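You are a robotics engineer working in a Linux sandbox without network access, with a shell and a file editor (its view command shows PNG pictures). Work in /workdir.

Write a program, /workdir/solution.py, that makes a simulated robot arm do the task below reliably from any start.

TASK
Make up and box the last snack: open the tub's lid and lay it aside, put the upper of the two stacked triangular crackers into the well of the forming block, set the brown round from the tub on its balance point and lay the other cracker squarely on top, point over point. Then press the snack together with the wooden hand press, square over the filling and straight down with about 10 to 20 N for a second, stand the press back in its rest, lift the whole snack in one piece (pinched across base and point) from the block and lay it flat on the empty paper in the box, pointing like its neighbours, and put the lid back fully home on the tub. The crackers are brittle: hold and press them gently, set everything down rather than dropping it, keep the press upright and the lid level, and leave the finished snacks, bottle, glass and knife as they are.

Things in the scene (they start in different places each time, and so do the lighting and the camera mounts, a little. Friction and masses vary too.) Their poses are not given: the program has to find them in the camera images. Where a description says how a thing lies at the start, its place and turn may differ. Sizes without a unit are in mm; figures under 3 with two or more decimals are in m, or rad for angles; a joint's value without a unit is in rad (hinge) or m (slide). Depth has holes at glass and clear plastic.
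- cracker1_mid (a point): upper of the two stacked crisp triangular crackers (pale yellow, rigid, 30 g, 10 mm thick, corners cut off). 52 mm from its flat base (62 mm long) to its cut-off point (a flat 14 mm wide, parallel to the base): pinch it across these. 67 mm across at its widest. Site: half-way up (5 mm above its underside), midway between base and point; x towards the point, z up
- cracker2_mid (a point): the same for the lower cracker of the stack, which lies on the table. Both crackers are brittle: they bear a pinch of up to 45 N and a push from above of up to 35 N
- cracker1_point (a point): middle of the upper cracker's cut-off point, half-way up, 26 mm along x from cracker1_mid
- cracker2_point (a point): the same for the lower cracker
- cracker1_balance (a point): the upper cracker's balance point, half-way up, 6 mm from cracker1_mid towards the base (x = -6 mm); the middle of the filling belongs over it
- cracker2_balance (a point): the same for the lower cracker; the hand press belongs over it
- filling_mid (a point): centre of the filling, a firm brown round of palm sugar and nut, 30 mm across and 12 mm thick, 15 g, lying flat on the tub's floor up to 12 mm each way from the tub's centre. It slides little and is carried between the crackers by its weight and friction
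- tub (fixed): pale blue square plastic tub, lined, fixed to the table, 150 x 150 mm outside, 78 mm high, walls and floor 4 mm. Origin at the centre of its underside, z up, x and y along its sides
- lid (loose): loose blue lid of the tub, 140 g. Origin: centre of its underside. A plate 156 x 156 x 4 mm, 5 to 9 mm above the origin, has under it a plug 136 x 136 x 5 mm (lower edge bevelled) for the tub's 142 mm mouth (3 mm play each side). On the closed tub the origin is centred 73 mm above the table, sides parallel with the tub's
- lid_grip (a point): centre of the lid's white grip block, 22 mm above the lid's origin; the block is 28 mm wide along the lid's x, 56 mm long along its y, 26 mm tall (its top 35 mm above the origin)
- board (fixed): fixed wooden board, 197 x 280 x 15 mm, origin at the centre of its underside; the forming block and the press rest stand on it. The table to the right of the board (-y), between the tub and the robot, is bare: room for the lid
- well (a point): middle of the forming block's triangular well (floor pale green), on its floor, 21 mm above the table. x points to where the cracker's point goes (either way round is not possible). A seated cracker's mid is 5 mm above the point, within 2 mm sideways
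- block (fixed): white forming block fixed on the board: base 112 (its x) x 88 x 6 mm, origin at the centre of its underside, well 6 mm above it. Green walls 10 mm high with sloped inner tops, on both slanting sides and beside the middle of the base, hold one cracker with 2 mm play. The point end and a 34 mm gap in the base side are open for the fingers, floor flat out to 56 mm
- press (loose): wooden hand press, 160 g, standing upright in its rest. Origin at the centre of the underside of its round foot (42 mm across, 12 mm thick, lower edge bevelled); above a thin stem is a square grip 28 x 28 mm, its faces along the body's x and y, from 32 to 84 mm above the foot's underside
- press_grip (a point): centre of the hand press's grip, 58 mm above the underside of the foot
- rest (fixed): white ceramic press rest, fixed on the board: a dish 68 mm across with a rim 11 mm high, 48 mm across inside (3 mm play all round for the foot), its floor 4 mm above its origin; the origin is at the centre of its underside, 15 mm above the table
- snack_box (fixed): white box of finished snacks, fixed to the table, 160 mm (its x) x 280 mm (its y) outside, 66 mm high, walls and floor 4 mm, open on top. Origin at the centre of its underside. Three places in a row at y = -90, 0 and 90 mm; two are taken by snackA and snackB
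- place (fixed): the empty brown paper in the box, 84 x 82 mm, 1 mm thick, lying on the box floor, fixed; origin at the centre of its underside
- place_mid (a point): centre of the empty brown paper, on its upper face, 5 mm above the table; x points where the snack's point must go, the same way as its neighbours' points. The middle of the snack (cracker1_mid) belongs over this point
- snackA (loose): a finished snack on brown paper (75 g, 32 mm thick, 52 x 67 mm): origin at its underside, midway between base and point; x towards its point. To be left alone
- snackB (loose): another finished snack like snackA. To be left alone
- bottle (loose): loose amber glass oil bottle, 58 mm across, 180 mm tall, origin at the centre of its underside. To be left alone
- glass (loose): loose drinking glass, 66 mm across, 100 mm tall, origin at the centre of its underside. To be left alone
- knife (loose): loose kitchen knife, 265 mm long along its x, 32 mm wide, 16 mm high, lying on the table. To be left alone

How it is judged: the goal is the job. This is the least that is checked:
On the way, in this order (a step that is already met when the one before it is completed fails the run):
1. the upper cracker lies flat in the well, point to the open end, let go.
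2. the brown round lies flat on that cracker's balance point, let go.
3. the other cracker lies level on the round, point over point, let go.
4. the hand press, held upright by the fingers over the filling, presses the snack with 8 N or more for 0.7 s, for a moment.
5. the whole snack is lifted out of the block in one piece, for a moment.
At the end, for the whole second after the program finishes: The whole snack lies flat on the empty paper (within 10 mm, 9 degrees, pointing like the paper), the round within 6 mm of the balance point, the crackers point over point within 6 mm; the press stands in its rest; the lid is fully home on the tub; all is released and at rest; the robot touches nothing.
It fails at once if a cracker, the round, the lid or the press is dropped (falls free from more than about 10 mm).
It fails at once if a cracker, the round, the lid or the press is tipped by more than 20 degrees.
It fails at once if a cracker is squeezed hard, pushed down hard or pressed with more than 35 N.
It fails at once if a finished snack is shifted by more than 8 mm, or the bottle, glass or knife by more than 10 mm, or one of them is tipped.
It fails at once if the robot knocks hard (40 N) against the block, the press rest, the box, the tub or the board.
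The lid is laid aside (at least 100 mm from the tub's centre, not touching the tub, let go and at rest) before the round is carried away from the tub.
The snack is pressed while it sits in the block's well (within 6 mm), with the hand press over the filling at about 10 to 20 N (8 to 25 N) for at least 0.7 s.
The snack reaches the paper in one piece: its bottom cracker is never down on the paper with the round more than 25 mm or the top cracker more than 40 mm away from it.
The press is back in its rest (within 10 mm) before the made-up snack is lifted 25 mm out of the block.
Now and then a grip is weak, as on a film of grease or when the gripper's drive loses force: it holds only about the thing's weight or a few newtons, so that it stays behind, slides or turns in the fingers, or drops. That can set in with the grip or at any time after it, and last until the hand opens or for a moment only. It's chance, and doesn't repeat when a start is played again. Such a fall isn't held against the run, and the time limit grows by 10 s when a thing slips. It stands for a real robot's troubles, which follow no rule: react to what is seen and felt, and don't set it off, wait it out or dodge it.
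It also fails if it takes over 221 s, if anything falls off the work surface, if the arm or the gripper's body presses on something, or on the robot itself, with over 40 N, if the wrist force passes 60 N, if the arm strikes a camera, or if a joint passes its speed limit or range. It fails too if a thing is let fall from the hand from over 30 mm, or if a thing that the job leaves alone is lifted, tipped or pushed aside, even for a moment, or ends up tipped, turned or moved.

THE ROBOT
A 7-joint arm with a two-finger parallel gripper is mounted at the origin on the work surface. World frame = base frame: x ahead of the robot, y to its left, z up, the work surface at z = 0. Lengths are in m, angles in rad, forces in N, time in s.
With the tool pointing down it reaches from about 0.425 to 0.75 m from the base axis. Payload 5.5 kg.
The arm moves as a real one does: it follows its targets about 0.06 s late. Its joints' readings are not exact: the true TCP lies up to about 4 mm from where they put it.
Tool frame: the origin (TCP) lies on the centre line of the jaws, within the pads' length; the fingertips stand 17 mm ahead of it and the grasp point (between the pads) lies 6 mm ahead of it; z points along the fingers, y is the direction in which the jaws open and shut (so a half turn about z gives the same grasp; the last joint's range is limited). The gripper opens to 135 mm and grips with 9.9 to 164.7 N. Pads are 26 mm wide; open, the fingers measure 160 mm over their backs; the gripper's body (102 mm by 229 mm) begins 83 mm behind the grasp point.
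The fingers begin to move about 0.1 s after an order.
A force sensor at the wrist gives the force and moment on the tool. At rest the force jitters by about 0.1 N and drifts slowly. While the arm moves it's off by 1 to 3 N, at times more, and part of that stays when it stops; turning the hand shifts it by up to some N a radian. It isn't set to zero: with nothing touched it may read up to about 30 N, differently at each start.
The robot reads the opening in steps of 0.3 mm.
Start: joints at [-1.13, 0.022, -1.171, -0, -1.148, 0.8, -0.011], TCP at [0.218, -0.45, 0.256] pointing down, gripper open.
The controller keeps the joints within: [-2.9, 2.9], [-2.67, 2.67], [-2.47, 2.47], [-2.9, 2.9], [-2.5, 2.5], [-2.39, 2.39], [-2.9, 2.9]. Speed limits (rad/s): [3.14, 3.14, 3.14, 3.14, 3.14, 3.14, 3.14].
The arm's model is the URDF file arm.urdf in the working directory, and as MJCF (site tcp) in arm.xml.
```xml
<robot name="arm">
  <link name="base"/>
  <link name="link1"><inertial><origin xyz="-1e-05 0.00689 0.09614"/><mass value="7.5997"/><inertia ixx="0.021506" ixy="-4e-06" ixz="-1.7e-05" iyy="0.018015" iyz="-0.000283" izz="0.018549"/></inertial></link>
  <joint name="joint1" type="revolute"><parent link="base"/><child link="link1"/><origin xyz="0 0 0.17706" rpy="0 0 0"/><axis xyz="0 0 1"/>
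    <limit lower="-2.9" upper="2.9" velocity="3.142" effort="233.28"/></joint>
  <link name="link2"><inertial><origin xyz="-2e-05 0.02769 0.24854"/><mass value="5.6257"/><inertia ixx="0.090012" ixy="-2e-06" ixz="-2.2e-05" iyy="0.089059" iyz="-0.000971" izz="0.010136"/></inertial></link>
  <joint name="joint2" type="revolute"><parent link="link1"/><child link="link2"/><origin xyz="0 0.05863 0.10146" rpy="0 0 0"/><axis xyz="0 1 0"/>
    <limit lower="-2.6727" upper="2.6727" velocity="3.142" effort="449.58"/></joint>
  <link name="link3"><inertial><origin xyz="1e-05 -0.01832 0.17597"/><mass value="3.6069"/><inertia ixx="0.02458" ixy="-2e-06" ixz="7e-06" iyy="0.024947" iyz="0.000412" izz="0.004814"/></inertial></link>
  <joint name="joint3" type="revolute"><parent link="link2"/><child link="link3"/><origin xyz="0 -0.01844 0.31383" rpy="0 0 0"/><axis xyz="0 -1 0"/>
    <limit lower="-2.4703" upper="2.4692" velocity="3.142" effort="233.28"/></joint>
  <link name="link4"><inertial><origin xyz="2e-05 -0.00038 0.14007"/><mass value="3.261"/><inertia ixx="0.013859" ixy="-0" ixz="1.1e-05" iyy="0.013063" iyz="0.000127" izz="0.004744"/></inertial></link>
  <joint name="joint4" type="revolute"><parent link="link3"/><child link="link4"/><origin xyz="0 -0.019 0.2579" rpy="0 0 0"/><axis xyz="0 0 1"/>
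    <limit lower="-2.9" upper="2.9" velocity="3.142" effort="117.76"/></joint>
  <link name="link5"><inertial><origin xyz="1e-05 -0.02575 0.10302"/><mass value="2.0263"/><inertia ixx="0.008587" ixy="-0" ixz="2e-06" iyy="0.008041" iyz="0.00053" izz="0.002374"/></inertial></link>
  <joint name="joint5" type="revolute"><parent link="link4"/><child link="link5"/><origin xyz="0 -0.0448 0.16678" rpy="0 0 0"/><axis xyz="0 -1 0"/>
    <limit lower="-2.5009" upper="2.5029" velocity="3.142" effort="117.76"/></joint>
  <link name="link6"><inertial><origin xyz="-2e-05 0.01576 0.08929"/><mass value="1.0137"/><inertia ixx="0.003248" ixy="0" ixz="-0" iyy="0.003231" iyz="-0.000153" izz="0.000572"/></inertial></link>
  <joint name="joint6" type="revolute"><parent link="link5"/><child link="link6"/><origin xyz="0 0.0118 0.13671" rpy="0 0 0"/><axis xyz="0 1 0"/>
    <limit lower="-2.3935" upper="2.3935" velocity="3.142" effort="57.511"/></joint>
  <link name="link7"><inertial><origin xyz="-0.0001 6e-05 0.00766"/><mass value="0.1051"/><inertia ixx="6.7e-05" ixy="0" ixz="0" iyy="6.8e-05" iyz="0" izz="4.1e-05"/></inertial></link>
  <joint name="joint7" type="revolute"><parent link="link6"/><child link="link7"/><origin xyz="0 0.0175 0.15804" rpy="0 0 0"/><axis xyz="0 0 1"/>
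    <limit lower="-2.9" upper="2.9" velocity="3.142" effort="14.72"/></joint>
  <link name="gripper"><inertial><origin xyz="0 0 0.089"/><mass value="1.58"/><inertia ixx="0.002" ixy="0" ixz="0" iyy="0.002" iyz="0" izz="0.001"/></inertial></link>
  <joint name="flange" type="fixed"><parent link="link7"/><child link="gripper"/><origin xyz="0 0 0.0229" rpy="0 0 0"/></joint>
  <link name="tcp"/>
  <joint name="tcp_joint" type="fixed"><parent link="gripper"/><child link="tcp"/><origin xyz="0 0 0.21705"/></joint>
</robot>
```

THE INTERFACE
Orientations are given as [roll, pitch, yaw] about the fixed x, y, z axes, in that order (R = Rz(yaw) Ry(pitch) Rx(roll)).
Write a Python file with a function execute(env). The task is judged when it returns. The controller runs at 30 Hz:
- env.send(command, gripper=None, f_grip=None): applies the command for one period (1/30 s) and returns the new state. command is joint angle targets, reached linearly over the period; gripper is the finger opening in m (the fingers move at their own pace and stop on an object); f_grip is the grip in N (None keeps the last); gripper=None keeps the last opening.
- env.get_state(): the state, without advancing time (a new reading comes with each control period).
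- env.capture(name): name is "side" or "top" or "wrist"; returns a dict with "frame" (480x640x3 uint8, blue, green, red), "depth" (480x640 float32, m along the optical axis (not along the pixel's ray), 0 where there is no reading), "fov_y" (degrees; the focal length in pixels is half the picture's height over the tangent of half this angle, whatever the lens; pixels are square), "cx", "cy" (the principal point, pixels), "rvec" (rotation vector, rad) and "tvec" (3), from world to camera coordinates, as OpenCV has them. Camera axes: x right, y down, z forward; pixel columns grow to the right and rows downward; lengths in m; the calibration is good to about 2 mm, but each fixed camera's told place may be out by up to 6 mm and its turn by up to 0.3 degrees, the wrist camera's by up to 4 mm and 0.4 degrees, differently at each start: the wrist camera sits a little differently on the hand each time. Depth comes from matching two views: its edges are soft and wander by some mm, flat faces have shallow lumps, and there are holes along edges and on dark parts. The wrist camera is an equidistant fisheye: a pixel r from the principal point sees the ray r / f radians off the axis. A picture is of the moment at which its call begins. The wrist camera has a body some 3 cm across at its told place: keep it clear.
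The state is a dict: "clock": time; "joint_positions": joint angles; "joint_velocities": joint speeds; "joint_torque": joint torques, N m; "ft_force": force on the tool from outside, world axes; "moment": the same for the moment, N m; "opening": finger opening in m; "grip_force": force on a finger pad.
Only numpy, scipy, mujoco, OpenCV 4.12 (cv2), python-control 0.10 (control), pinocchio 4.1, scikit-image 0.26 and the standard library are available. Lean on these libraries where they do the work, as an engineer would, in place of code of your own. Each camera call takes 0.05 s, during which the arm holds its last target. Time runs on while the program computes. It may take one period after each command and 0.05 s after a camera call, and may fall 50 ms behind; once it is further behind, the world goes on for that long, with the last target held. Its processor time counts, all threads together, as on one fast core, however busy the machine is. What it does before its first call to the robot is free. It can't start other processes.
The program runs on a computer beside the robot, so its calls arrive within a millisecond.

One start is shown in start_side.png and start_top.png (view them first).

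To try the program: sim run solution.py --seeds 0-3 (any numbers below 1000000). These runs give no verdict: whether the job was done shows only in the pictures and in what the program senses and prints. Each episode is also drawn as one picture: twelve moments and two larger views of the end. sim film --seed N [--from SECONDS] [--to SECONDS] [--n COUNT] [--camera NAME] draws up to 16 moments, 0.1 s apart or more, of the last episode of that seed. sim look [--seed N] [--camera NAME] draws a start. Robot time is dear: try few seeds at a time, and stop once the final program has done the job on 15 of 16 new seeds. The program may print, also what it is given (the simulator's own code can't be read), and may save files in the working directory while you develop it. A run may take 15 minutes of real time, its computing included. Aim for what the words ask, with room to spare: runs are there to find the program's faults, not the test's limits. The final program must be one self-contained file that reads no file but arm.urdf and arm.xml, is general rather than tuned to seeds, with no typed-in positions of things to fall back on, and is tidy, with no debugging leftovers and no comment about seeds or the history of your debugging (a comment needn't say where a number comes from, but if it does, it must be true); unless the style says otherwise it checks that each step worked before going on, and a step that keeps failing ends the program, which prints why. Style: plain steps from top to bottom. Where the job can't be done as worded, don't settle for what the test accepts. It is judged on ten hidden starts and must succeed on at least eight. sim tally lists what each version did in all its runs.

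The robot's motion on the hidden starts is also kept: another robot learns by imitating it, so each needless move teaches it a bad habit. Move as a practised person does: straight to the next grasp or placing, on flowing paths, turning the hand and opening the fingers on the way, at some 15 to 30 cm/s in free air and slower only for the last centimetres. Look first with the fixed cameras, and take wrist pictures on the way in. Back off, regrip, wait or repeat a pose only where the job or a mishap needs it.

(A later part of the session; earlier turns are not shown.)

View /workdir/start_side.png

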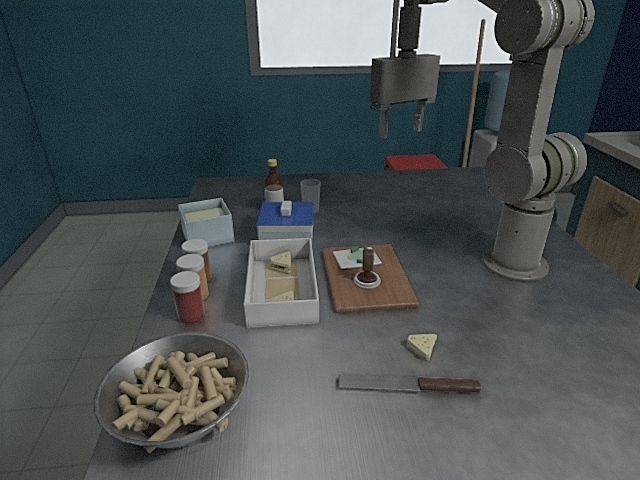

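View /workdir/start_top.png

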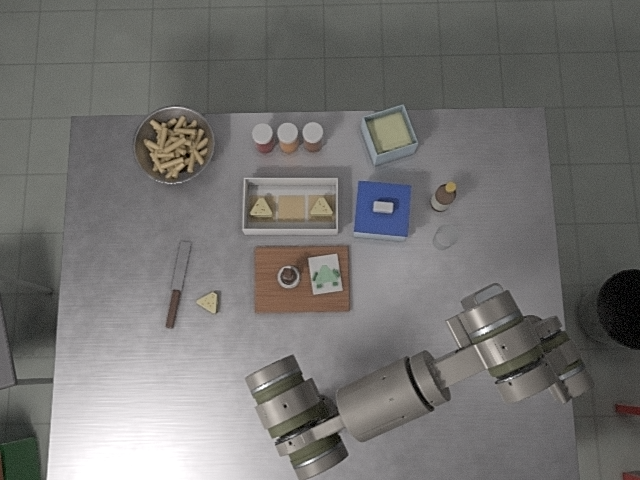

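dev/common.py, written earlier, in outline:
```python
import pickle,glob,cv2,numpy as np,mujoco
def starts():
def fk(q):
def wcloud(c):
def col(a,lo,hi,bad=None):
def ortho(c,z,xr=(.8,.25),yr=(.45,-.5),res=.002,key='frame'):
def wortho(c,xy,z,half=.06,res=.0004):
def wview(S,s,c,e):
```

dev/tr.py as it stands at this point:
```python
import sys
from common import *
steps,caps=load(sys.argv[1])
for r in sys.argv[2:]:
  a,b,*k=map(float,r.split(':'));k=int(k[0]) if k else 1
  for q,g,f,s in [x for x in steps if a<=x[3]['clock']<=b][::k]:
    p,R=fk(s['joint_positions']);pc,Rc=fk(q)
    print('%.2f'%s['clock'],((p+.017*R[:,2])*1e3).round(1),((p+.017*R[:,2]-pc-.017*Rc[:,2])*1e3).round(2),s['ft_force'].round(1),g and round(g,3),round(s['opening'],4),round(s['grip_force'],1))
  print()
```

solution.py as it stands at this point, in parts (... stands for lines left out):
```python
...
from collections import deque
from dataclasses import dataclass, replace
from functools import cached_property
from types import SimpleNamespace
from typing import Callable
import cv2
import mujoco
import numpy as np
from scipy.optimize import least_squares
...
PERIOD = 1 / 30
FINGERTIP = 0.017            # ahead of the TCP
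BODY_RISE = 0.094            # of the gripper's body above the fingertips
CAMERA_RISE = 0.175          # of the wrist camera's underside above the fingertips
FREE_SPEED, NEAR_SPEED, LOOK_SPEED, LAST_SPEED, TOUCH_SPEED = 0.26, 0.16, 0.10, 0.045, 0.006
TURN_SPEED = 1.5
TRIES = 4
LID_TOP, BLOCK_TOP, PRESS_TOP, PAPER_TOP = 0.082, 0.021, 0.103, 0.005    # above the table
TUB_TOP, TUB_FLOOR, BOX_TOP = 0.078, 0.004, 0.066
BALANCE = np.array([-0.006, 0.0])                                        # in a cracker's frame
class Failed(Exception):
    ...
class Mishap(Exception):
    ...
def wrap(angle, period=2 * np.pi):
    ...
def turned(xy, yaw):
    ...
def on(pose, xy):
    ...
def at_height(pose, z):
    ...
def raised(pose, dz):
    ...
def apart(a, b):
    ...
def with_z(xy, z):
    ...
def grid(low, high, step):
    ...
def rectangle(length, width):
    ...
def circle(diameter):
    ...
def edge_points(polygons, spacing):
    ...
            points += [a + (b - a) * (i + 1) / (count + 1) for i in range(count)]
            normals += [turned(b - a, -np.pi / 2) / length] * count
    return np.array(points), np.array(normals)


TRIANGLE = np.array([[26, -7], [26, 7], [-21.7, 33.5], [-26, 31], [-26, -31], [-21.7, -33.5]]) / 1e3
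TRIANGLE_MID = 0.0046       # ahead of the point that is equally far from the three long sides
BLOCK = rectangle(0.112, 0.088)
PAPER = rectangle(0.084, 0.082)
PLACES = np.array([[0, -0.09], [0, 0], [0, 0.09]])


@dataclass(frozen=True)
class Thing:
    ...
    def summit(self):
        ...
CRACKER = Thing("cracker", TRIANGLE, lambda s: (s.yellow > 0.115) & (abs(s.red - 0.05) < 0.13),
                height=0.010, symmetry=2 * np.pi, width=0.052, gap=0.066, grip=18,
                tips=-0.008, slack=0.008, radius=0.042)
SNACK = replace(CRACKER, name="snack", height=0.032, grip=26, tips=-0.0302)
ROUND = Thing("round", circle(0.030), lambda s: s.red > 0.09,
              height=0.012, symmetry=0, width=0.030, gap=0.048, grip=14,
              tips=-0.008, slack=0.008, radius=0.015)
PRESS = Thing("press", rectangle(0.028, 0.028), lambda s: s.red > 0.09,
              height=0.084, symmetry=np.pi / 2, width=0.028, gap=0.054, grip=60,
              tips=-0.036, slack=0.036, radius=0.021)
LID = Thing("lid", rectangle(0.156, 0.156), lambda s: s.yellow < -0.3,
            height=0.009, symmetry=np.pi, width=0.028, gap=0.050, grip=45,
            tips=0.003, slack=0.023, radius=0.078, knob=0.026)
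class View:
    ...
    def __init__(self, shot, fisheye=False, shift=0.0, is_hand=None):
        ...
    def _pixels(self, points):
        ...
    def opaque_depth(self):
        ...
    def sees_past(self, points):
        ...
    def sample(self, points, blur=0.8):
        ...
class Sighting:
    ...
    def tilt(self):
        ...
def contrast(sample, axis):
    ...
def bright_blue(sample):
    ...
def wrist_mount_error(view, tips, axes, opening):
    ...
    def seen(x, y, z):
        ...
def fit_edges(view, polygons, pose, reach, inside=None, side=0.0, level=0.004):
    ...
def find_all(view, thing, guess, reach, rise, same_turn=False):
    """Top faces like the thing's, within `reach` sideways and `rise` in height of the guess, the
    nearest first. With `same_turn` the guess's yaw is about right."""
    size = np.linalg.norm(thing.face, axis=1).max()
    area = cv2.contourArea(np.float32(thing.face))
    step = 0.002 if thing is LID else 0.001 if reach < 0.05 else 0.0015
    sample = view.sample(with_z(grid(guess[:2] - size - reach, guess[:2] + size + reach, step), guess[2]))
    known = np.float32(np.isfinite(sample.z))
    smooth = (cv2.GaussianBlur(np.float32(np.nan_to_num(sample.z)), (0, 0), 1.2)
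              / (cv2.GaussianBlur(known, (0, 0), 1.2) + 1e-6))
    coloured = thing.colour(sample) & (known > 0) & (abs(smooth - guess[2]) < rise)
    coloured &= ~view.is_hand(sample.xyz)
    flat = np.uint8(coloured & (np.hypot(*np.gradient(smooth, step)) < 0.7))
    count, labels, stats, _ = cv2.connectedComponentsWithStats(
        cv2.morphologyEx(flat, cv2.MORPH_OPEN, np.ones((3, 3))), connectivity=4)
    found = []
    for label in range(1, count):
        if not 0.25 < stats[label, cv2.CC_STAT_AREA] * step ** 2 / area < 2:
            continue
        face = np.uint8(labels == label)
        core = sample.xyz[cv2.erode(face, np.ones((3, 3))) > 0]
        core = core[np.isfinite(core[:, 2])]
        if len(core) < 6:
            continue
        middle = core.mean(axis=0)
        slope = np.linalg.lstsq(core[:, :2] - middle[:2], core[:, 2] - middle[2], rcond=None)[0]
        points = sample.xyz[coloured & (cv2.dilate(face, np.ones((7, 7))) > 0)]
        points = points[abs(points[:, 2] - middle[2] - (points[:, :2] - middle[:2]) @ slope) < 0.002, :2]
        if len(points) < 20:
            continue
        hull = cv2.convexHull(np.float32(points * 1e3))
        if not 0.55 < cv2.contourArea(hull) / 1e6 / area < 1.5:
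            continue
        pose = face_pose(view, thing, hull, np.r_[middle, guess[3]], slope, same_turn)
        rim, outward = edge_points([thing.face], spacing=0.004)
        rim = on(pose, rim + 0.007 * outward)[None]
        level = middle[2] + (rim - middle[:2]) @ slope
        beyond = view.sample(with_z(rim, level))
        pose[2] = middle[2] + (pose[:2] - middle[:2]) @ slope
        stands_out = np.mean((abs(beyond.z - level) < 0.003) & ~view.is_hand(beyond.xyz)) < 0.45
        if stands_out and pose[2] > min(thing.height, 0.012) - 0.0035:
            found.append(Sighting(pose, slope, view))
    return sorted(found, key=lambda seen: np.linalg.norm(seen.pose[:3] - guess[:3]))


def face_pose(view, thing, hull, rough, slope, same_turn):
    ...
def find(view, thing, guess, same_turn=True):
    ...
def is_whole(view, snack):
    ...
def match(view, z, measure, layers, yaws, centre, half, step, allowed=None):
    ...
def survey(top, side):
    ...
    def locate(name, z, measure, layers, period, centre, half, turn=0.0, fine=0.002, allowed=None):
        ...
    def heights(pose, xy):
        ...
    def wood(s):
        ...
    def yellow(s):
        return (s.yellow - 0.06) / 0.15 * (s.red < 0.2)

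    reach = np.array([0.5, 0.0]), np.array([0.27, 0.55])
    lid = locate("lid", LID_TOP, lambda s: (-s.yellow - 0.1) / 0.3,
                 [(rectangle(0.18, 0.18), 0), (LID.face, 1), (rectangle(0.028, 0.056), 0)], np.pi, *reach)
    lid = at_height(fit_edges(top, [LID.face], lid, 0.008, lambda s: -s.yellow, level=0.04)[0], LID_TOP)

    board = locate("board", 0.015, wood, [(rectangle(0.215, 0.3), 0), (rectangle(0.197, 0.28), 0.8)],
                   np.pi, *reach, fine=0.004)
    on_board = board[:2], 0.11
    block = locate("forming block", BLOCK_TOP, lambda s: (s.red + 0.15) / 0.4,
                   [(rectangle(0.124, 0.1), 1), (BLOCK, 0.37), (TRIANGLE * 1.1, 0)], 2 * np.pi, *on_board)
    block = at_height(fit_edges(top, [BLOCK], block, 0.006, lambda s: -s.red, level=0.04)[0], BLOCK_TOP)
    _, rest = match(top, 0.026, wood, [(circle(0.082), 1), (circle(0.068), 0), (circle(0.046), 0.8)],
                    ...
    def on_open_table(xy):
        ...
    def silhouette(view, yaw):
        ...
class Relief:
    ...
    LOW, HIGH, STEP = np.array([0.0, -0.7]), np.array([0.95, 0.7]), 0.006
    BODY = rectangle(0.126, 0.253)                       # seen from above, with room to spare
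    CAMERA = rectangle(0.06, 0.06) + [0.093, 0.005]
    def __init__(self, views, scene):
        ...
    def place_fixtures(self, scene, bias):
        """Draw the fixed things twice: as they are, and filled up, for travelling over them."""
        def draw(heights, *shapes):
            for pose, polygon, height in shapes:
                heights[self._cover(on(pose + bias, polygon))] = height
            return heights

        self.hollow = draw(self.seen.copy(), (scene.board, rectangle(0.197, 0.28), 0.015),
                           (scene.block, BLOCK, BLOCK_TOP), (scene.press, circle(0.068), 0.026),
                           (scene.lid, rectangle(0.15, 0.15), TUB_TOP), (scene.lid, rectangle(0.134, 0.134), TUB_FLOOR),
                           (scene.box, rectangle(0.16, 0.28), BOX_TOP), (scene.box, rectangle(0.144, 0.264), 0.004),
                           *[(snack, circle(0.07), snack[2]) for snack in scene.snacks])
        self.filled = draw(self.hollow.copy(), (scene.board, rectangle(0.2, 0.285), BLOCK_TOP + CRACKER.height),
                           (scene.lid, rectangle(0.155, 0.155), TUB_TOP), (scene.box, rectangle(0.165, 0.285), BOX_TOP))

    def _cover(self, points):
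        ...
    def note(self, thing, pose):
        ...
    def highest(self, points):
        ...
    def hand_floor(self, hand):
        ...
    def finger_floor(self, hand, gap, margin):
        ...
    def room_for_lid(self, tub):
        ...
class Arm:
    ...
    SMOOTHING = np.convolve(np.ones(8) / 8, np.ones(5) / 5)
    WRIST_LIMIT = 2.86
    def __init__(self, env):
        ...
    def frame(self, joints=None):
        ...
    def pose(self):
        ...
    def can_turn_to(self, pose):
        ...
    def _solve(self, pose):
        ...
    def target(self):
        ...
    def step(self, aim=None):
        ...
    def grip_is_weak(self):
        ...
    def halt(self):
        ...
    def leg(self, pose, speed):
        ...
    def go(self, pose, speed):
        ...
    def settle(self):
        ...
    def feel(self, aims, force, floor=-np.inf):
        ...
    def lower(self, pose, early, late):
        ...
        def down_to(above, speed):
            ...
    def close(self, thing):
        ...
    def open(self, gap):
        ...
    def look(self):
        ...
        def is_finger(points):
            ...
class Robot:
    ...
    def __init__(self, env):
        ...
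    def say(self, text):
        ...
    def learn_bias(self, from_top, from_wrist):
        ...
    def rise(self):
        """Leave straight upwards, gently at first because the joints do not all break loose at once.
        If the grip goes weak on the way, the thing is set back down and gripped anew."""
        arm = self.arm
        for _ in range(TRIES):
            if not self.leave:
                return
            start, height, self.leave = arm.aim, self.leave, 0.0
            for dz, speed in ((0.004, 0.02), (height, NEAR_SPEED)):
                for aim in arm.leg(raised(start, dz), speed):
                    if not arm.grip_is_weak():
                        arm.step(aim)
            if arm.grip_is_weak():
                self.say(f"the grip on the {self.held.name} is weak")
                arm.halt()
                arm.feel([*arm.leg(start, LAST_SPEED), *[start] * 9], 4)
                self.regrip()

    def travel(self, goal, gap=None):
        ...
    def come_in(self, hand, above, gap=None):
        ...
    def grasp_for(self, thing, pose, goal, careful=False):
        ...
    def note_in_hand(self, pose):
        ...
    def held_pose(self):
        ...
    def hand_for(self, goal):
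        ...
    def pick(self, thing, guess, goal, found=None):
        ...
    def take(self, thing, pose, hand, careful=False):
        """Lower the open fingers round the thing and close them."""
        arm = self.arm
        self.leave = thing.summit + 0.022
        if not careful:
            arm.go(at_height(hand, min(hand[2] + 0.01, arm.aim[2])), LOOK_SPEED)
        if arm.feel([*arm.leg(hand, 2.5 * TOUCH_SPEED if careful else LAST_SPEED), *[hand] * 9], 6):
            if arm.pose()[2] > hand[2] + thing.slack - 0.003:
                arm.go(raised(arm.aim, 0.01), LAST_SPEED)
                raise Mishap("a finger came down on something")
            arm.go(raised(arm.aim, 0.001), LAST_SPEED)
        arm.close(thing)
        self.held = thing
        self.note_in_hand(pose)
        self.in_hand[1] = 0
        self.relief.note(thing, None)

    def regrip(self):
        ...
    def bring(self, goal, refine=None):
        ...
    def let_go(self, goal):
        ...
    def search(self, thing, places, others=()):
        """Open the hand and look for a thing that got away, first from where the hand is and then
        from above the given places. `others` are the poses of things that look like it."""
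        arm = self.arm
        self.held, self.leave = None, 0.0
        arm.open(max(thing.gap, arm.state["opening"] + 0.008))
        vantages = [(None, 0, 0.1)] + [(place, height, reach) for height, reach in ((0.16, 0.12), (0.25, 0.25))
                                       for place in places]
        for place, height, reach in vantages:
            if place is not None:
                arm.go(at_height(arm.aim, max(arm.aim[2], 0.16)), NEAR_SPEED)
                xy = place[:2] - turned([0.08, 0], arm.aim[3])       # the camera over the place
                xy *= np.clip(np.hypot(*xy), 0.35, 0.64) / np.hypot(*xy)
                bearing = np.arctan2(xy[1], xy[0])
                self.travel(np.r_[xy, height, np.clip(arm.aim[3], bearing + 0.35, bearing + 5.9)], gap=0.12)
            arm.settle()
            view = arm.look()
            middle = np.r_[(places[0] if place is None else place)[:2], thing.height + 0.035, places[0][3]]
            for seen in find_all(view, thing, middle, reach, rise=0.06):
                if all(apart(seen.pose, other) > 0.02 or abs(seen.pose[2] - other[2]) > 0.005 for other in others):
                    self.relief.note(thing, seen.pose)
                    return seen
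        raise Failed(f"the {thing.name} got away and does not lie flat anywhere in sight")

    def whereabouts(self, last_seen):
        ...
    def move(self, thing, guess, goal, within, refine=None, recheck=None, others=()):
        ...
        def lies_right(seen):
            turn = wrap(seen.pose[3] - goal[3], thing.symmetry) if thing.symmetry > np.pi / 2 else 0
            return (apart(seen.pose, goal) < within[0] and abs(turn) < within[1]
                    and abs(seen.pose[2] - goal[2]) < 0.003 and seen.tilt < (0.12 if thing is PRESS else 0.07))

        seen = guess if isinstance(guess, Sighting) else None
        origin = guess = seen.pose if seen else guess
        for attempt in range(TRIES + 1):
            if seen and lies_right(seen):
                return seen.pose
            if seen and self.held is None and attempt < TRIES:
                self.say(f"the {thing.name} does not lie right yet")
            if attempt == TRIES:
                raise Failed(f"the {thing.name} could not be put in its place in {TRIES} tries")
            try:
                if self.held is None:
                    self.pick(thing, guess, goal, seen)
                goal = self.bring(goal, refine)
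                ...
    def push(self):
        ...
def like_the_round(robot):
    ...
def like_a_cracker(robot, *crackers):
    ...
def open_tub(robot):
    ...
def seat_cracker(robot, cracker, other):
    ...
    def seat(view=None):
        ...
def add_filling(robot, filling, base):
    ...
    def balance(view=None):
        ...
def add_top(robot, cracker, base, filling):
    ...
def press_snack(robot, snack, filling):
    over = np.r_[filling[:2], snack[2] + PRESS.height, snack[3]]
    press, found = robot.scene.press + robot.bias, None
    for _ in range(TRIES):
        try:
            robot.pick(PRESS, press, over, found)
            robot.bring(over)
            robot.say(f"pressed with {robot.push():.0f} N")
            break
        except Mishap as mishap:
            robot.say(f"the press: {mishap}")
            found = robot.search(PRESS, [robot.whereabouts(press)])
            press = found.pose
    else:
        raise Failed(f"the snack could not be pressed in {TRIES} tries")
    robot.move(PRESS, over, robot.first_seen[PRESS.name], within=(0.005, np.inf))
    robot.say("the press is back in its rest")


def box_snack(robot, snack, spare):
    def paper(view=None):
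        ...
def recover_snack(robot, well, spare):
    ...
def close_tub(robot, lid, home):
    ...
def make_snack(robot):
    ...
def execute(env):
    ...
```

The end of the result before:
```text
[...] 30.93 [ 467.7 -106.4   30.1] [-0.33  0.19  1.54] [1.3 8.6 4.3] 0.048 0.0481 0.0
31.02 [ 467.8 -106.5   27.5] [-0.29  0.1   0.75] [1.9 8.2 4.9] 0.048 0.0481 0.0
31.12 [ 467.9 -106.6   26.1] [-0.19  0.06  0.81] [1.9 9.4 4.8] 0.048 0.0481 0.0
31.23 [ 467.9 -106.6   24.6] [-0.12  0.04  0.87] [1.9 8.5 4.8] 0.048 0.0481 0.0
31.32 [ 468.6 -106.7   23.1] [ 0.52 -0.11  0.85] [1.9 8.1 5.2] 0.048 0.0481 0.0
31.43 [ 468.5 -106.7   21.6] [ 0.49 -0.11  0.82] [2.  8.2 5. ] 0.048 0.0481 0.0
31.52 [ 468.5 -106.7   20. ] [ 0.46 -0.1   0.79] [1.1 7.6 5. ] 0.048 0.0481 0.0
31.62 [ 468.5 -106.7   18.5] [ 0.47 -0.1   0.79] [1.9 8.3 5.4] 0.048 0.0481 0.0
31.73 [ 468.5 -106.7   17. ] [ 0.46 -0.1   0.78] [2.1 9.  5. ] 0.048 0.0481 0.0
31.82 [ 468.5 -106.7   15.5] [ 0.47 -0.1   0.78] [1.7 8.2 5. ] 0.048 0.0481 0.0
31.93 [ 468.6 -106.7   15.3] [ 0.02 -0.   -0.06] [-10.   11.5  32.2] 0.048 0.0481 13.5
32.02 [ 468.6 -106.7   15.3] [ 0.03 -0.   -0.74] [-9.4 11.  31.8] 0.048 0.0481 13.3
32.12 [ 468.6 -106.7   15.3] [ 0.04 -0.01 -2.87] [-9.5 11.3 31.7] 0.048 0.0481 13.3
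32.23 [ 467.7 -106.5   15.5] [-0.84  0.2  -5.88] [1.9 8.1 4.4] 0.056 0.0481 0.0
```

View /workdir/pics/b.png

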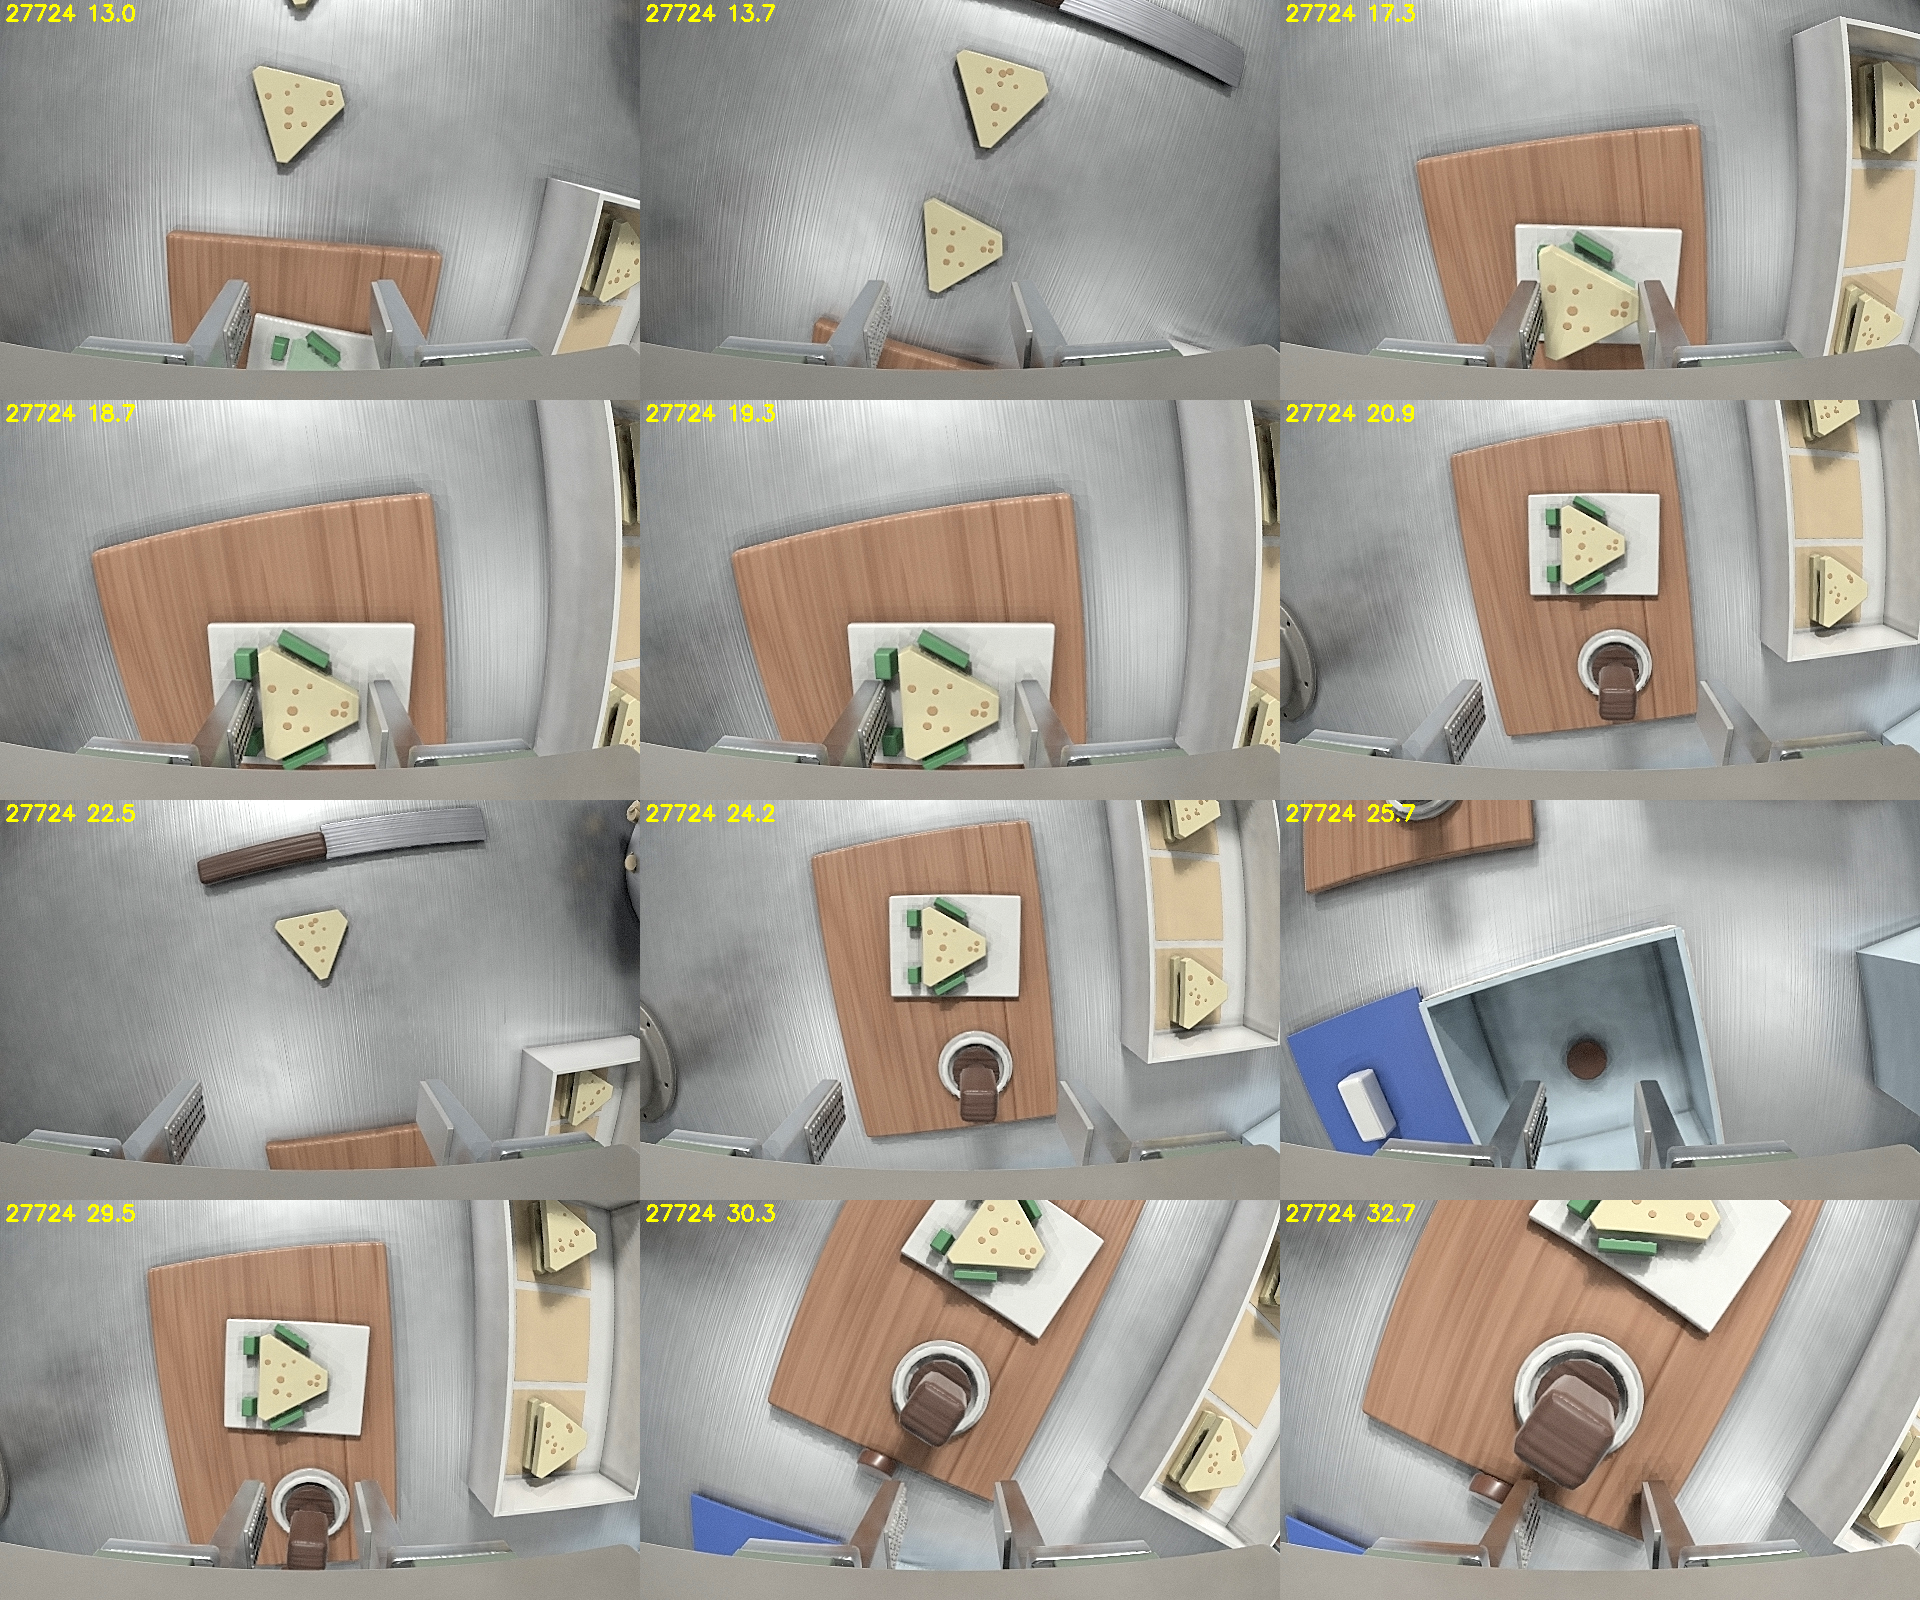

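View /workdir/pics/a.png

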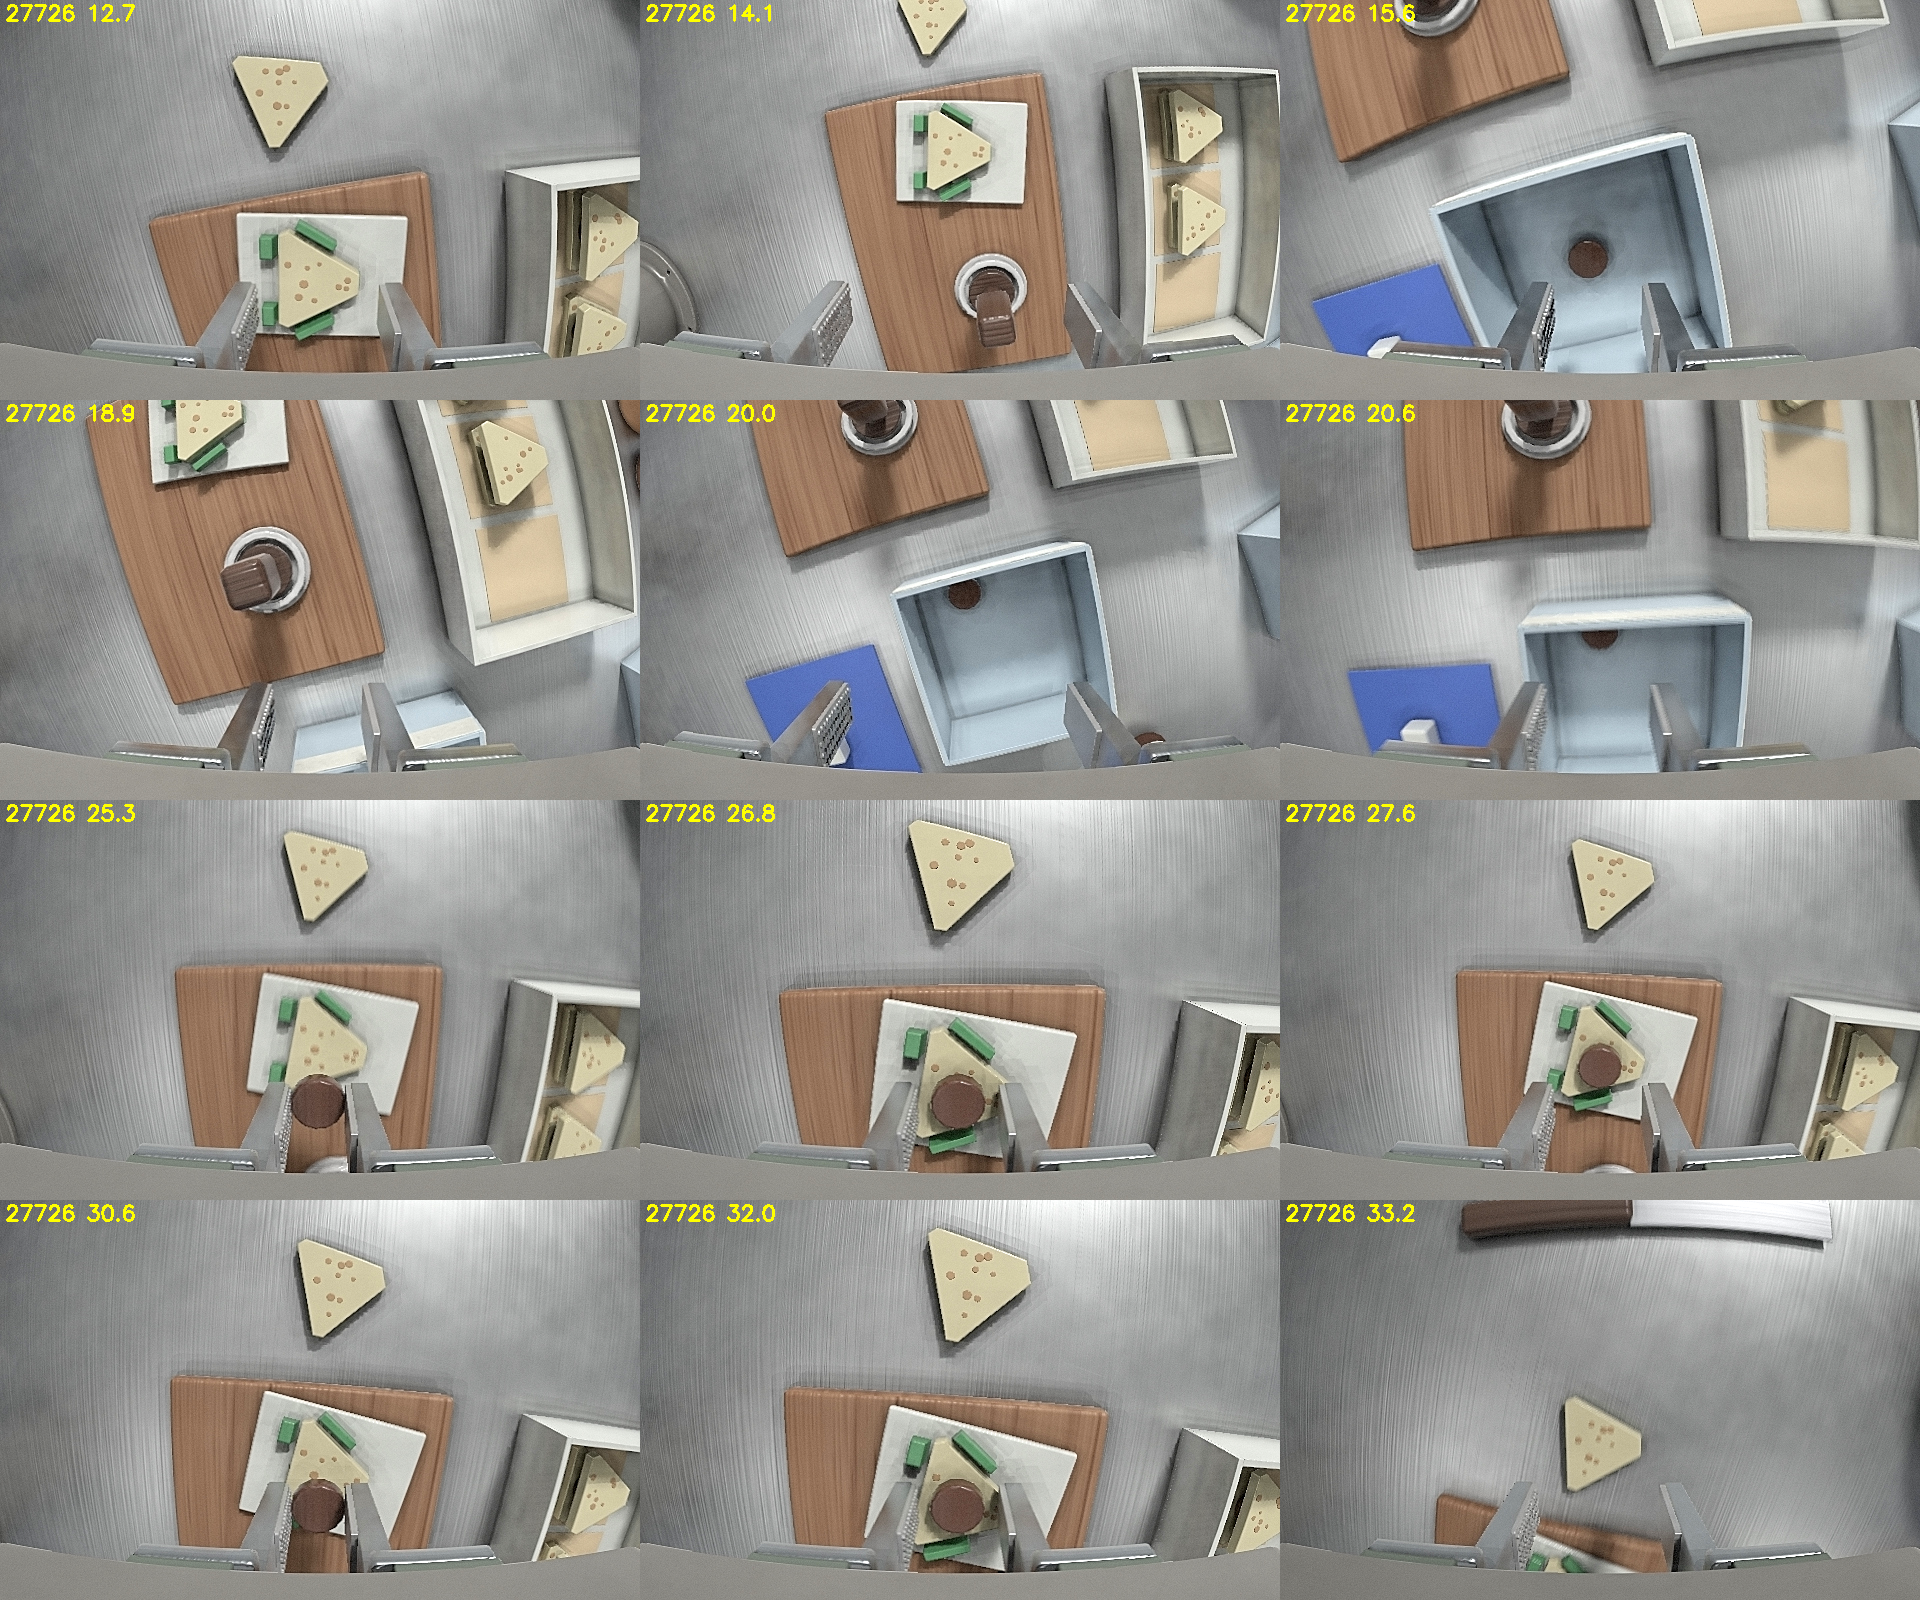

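```bash
cd /workdir && cat > dev/t10.py <<'E'
import sys,glob,os
sys.path.insert(0,'/workdir')
from common import *
src=open('/workdir/solution.py').read().replace("        if stands_out and","        print('   cand',pose.round(4),slope.round(2),'same level',np.mean((abs(beyond.z - level) < 0.003) & ~view.is_hand(beyond.xyz)).round(2),'coloured',np.mean((abs(beyond.z - level) < 0.003) & thing.colour(beyond)& ~view.is_hand(beyond.xyz)).round(2),'area',round(cv2.contourArea(hull) / 1e6 / area,2), 'red',np.median(sample.red[face>0]).round(2),'light',np.median(sample.light[face>0]).round(2))\n        if stands_out and")
import types;S=types.ModuleType('S');sys.modules['S']=S;exec(src,S.__dict__)
def run(tag,items):
    steps,caps=load(tag)
    w=[(s,c) for n,s,c in caps if n=='wrist']
    p,R=fk(w[0][0]['joint_positions'])
    e=S.wrist_mount_error(wview(S,*w[0],np.zeros(3)),p+.017*R[:,2],R,w[0][0]['opening'])
    for t,thing,g,reach in items:
        s,c=min(w,key=lambda x:abs(x[0]['clock']-t));p,R=fk(s['joint_positions']);tp=p+.017*R[:,2]
        g=np.r_[tp[:2],g,0] if np.isscalar(g) else np.array(g)
        print(tag,t,thing.name,tp);r=S.find_all(wview(S,s,c,e),thing,g,reach,.02 if reach<.05 else .06);print('  ->',len(r))
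run('27724',[(18.7,S.CRACKER,.031,.025),(19.3,S.CRACKER,.045,.1),(29.5,S.ROUND,.047,.1),(25.7,S.ROUND,.016,.025)])
run('27726',[(12.7,S.CRACKER,.045,.1),(26.8,S.ROUND,.043,.025),(32,S.ROUND,.043,.025),(27.6,S.ROUND,.043,.025),(25.3,S.ROUND,.09,.025),(20,S.ROUND,.047,.12)])
run('22614',[(14.3,S.CRACKER,.031,.025)])
run('22615',[(14.8,S.CRACKER,.031,.025)])
E
python dev/t10.py; cd dev;  python tr.py 27726 25:27:2
```

```text
27724 18.7 cracker [0.4351 0.0547 0.0231]
   cand [ 0.4353  0.0551  0.0312 -0.1327] [0. 0.] same level 0.46 coloured 0.0 area 1.02 red 0.03 light 5.11
  -> 0
27724 19.3 cracker [0.4351 0.0547 0.0231]
   cand [ 0.4353  0.0552  0.0312 -0.1431] [ 0. -0.] same level 0.46 coloured 0.0 area 1.0 red 0.03 light 5.11
  -> 0
27724 29.5 round [ 0.4466 -0.0017  0.1291]
   cand [ 0.4011 -0.0983  0.0157  0.    ] [-0.01 -0.01] same level 0.21 coloured 0.21 area 1.32 red 0.25 light 4.6
   cand [ 0.465  -0.1008  0.0155  0.    ] [-0.02  0.  ] same level 0.04 coloured 0.04 area 1.04 red 0.26 light 4.55
   cand [ 0.44   -0.0478  0.0317  0.    ] [ 0.   -0.02] same level 0.04 coloured 0.04 area 0.86 red 0.24 light 4.0
  -> 3
27724 25.7 round [ 0.5404 -0.2791  0.0865]
   cand [ 0.5368 -0.2796  0.0164  0.    ] [0.   0.01] same level 0.0 coloured 0.0 area 0.83 red 0.25 light 3.82
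  -> 1
27726 12.7 cracker [0.4338 0.1051 0.0692]
   cand [ 0.4336  0.1016  0.0316 -0.2162] [ 0.01 -0.01] same level 0.46 coloured 0.0 area 0.99 red 0.04 light 5.06
   cand [0.4343 0.2269 0.0102 0.2346] [0.01 0.  ] same level 0.0 coloured 0.0 area 0.95 red 0.04 light 5.06
  -> 1
27726 26.8 round [0.4281 0.0975 0.0356]
   cand [0.4278 0.1008 0.0435 0.    ] [ 0.01 -0.01] same level 0.08 coloured 0.0 area 0.87 red 0.28 light 4.14
  -> 1
27726 32 round [0.4287 0.1043 0.0356]
   cand [0.4285 0.1046 0.0435 0.    ] [ 0.01 -0.01] same level 0.04 coloured 0.0 area 0.89 red 0.28 light 4.14
  -> 1
27726 27.6 round [0.4283 0.0976 0.0933]
   cand [0.4288 0.1003 0.0436 0.    ] [0.02 0.  ] same level 0.0 coloured 0.0 area 0.84 red 0.27 light 4.19
  -> 1
27726 25.3 round [0.427  0.0918 0.0911]
   cand [0.4271 0.0953 0.099  0.    ] [ 0.   -0.01] same level 0.0 coloured 0.0 area 0.84 red 0.29 light 4.08
  -> 1
27726 20 round [ 0.4555 -0.2366  0.1607]
   cand [ 0.4696 -0.2041  0.0166  0.    ] [0.   0.02] same level 0.0 coloured 0.0 area 0.67 red 0.29 light 3.58
  -> 1
22614 14.3 cracker [ 0.4353 -0.054   0.0227]
   cand [ 0.4356 -0.0536  0.031   0.0171] [ 0. -0.] same level 0.41 coloured 0.0 area 1.03 red 0.03 light 5.13
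  -> 1
22615 14.8 cracker [ 0.423  -0.026   0.0233]
   cand [ 0.4233 -0.0275  0.0312 -0.1807] [0.01 0.  ] same level 0.41 coloured 0.0 area 1.01 red 0.03 light 5.09
  -> 1
25.01 [434.8  32.4 121.4] [ -0.88 -12.81   5.3 ] [-6.6  1.3 -2.7] 0.012 0.0294 14.0
25.07 [432.9  47.7 115.5] [ -0.72 -12.61   6.26] [-4.5  2.8 -3.7] 0.012 0.0294 14.0
25.14 [430.9  62.5 108.7] [ -0.74 -11.98   6.55] [-4.4  2.1 -2.6] 0.012 0.0294 14.0
25.21 [429.   76.2 101.5] [ -1.02 -10.24   6.46] [-4.8  3.4 -2.5] 0.012 0.0294 14.0
25.27 [427.5  87.5  94.5] [-1.39 -7.41  6.54] [-5.   2.6 -2.5] 0.012 0.0294 14.0
25.39 [426.7  97.3  85.1] [-1.6  -2.23  4.14] [-4.7  1.2 -1.4] 0.012 0.0294 14.0
25.46 [426.   99.5  79.9] [-1.97 -1.58  5.81] [-6.4  3.  -2.1] 0.012 0.0294 14.0
25.52 [426.  100.5  72.8] [-1.93 -0.28  5.69] [-5.9  2.4 -1.5] 0.012 0.0294 14.0
25.59 [426.  100.5  65.8] [-1.87  0.53  5.44] [-4.7  2.7 -2.4] 0.012 0.0294 14.0
25.66 [425.7 100.4  58.9] [-2.09  1.43  4.89] [-4.7  3.1 -3.3] 0.012 0.0294 14.0
25.73 [425.4 100.1  52.7] [-2.3   2.01  4.08] [-4.1  3.9 -3.1] 0.012 0.0294 14.0
25.79 [425.6  99.5  47.5] [-1.98  1.88  3.12] [-4.4  3.4 -2.4] 0.012 0.0294 14.0
25.86 [426.4  99.   43.5] [-1.2   1.56  2.23] [-4.4  2.8 -3.5] 0.012 0.0294 14.0
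25.93 [426.8  98.6  40.9] [-0.82  1.16  1.57] [-4.4  2.8 -3.5] 0.012 0.0294 14.0
25.99 [427.1  98.3  39.2] [-0.51  0.86  1.19] [-4.8  2.2 -3.2] 0.012 0.0294 14.0
26.06 [427.4  98.1  38.3] [-0.22  0.64  0.93] [-4.9  2.6 -3.1] 0.012 0.0294 14.0
26.12 [427.6  97.9  37.7] [-0.04  0.45  0.82] [-4.7  2.7 -3.1] 0.012 0.0294 14.0
26.19 [427.7  97.7  37.4] [0.1  0.31 0.87] [-4.8  2.8 -2.8] 0.012 0.0294 14.0
26.26 [427.8  97.7  37. ] [0.2  0.22 0.94] [-5.   2.3 -2.8] 0.012 0.0294 14.0
26.32 [427.9  97.6  36.7] [0.27 0.16 0.99] [-4.7  2.5 -2.5] 0.012 0.0294 14.0
26.39 [427.9  97.6  36.3] [0.33 0.13 1.03] [-4.9  1.9 -3. ] 0.012 0.0294 14.0
26.46 [428.   97.5  35.9] [0.37 0.11 1.07] [-4.6  2.7 -2.5] 0.012 0.0294 14.0
26.52 [428.   97.5  35.6] [0.41 0.1  1.17] [-6.6  1.8  2.5] 0.012 0.0294 14.0
26.59 [428.   97.5  35.6] [ 0.02 -0.   -0.04] [-8.   2.1  4. ] 0.048 0.0294 14.0
26.66 [428.   97.5  35.6] [ 0.02 -0.   -0.04] [-7.8  2.2  4. ] 0.048 0.0294 14.0
26.73 [428.1  97.5  35.6] [ 0.06  0.   -0.06] [-5.   2.6 -2.7] 0.048 0.036 0.0
26.79 [428.1  97.5  35.6] [ 0.06  0.01 -0.07] [-4.6  2.5 -2.7] 0.048 0.0448 0.0
26.91 [428.1  97.5  35.6] [ 0.06  0.   -0.13] [-4.3  2.7 -2.8] 0.048 0.0477 0.0
26.98 [428.1  97.5  35.6] [ 0.07  0.   -0.39] [-4.6  2.7 -2.9] 0.048 0.0481 0.0
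```

```bash
cd /workdir && python - <<'E'
exec(open('dev/ed.py').read())
rep("""        stands_out = np.mean((abs(beyond.z - level) < 0.003) & ~view.is_hand(beyond.xyz)) < 0.45
        if stands_out and""","""        goes_on = (abs(beyond.z - level) < 0.003) & thing.colour(beyond) & ~view.is_hand(beyond.xyz)
        if np.mean(goes_on) < 0.45 and""")
rep("""            if seen and self.held is None and attempt < TRIES:
                self.say(f"the {thing.name} does not lie right yet")
""","")
rep("""in {TRIES} tries")
            try:
                if self.held is None:""","""in {TRIES} tries")
            if seen:
                self.say(f"the {thing.name} is not yet where it belongs")
            try:
                if self.held is None:""")
rep("""                if all(apart(seen.pose, other) > 0.02 or abs(seen.pose[2] - other[2]) > 0.005 for other in others):
                    self.relief.note""","""                if not is_something_else(seen.pose):
                    self.relief.note""")
rep("""        arm = self.arm
        self.held, self.leave = None, 0.0
""","""        arm, board = self.arm, self.scene.board + self.bias

        def is_something_else(pose):
            over_board = np.all(abs(turned(pose[:2] - board[:2], -board[3])) < BOARD[0])
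            return (over_board and pose[2] < board[2] + 0.005
                    or any(apart(pose, other) < 0.02 and abs(pose[2] - other[2]) < 0.005 for other in others))

        self.held, self.leave = None, 0.0
""")
rep("BLOCK = rectangle(0.112, 0.088)","BOARD = rectangle(0.197, 0.28)\nBLOCK = rectangle(0.112, 0.088)")
rep("(rectangle(0.197, 0.28), 0.8)","(BOARD, 0.8)")
rep("(scene.board, rectangle(0.197, 0.28), 0.015)","(scene.board, BOARD, 0.015)")
save()
E
python -m pyflakes solution.py 2>/dev/null; cp solution.py dev/v_final1.py; sim run solution.py --seeds 100-103 | tee data/f1.txt | grep -v -E 'printed|drawn|laid aside|in the well|balance point|is on top|in its rest|in the box'
```

```text
seed 100: ran (54.82 s, 0.3 s of it while the program computed)
  peaks (forces smoothed over 0.04 s; joint_speed as a share of its limit): {'wrist_N': 17.23, 'joint_speed': 0.26}
     17.4 s  the grip on the round is weak
     33.7 s  the press slides in the fingers
     36.7 s  pressed with 16 N
     52.6 s  the lid is home
seed 101: ran (52.58 s, 0.33 s of it while the program computed)
  peaks (forces smoothed over 0.04 s; joint_speed as a share of its limit): {'wrist_N': 15.05, 'joint_speed': 0.28}
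     34.7 s  pressed with 16 N
     50.4 s  the lid is home
seed 102: ran (53.61 s, 0.29 s of it while the program computed)
  peaks (forces smoothed over 0.04 s; joint_speed as a share of its limit): {'wrist_N': 14.02, 'joint_speed': 0.29}
     35.0 s  pressed with 15 N
     51.4 s  the lid is home
seed 103: ran (55.48 s, 0.3 s of it while the program computed)
  peaks (forces smoothed over 0.04 s; joint_speed as a share of its limit): {'wrist_N': 16.2, 'joint_speed': 0.32}
     36.2 s  pressed with 16 N
     53.3 s  the lid is home
4 run
```

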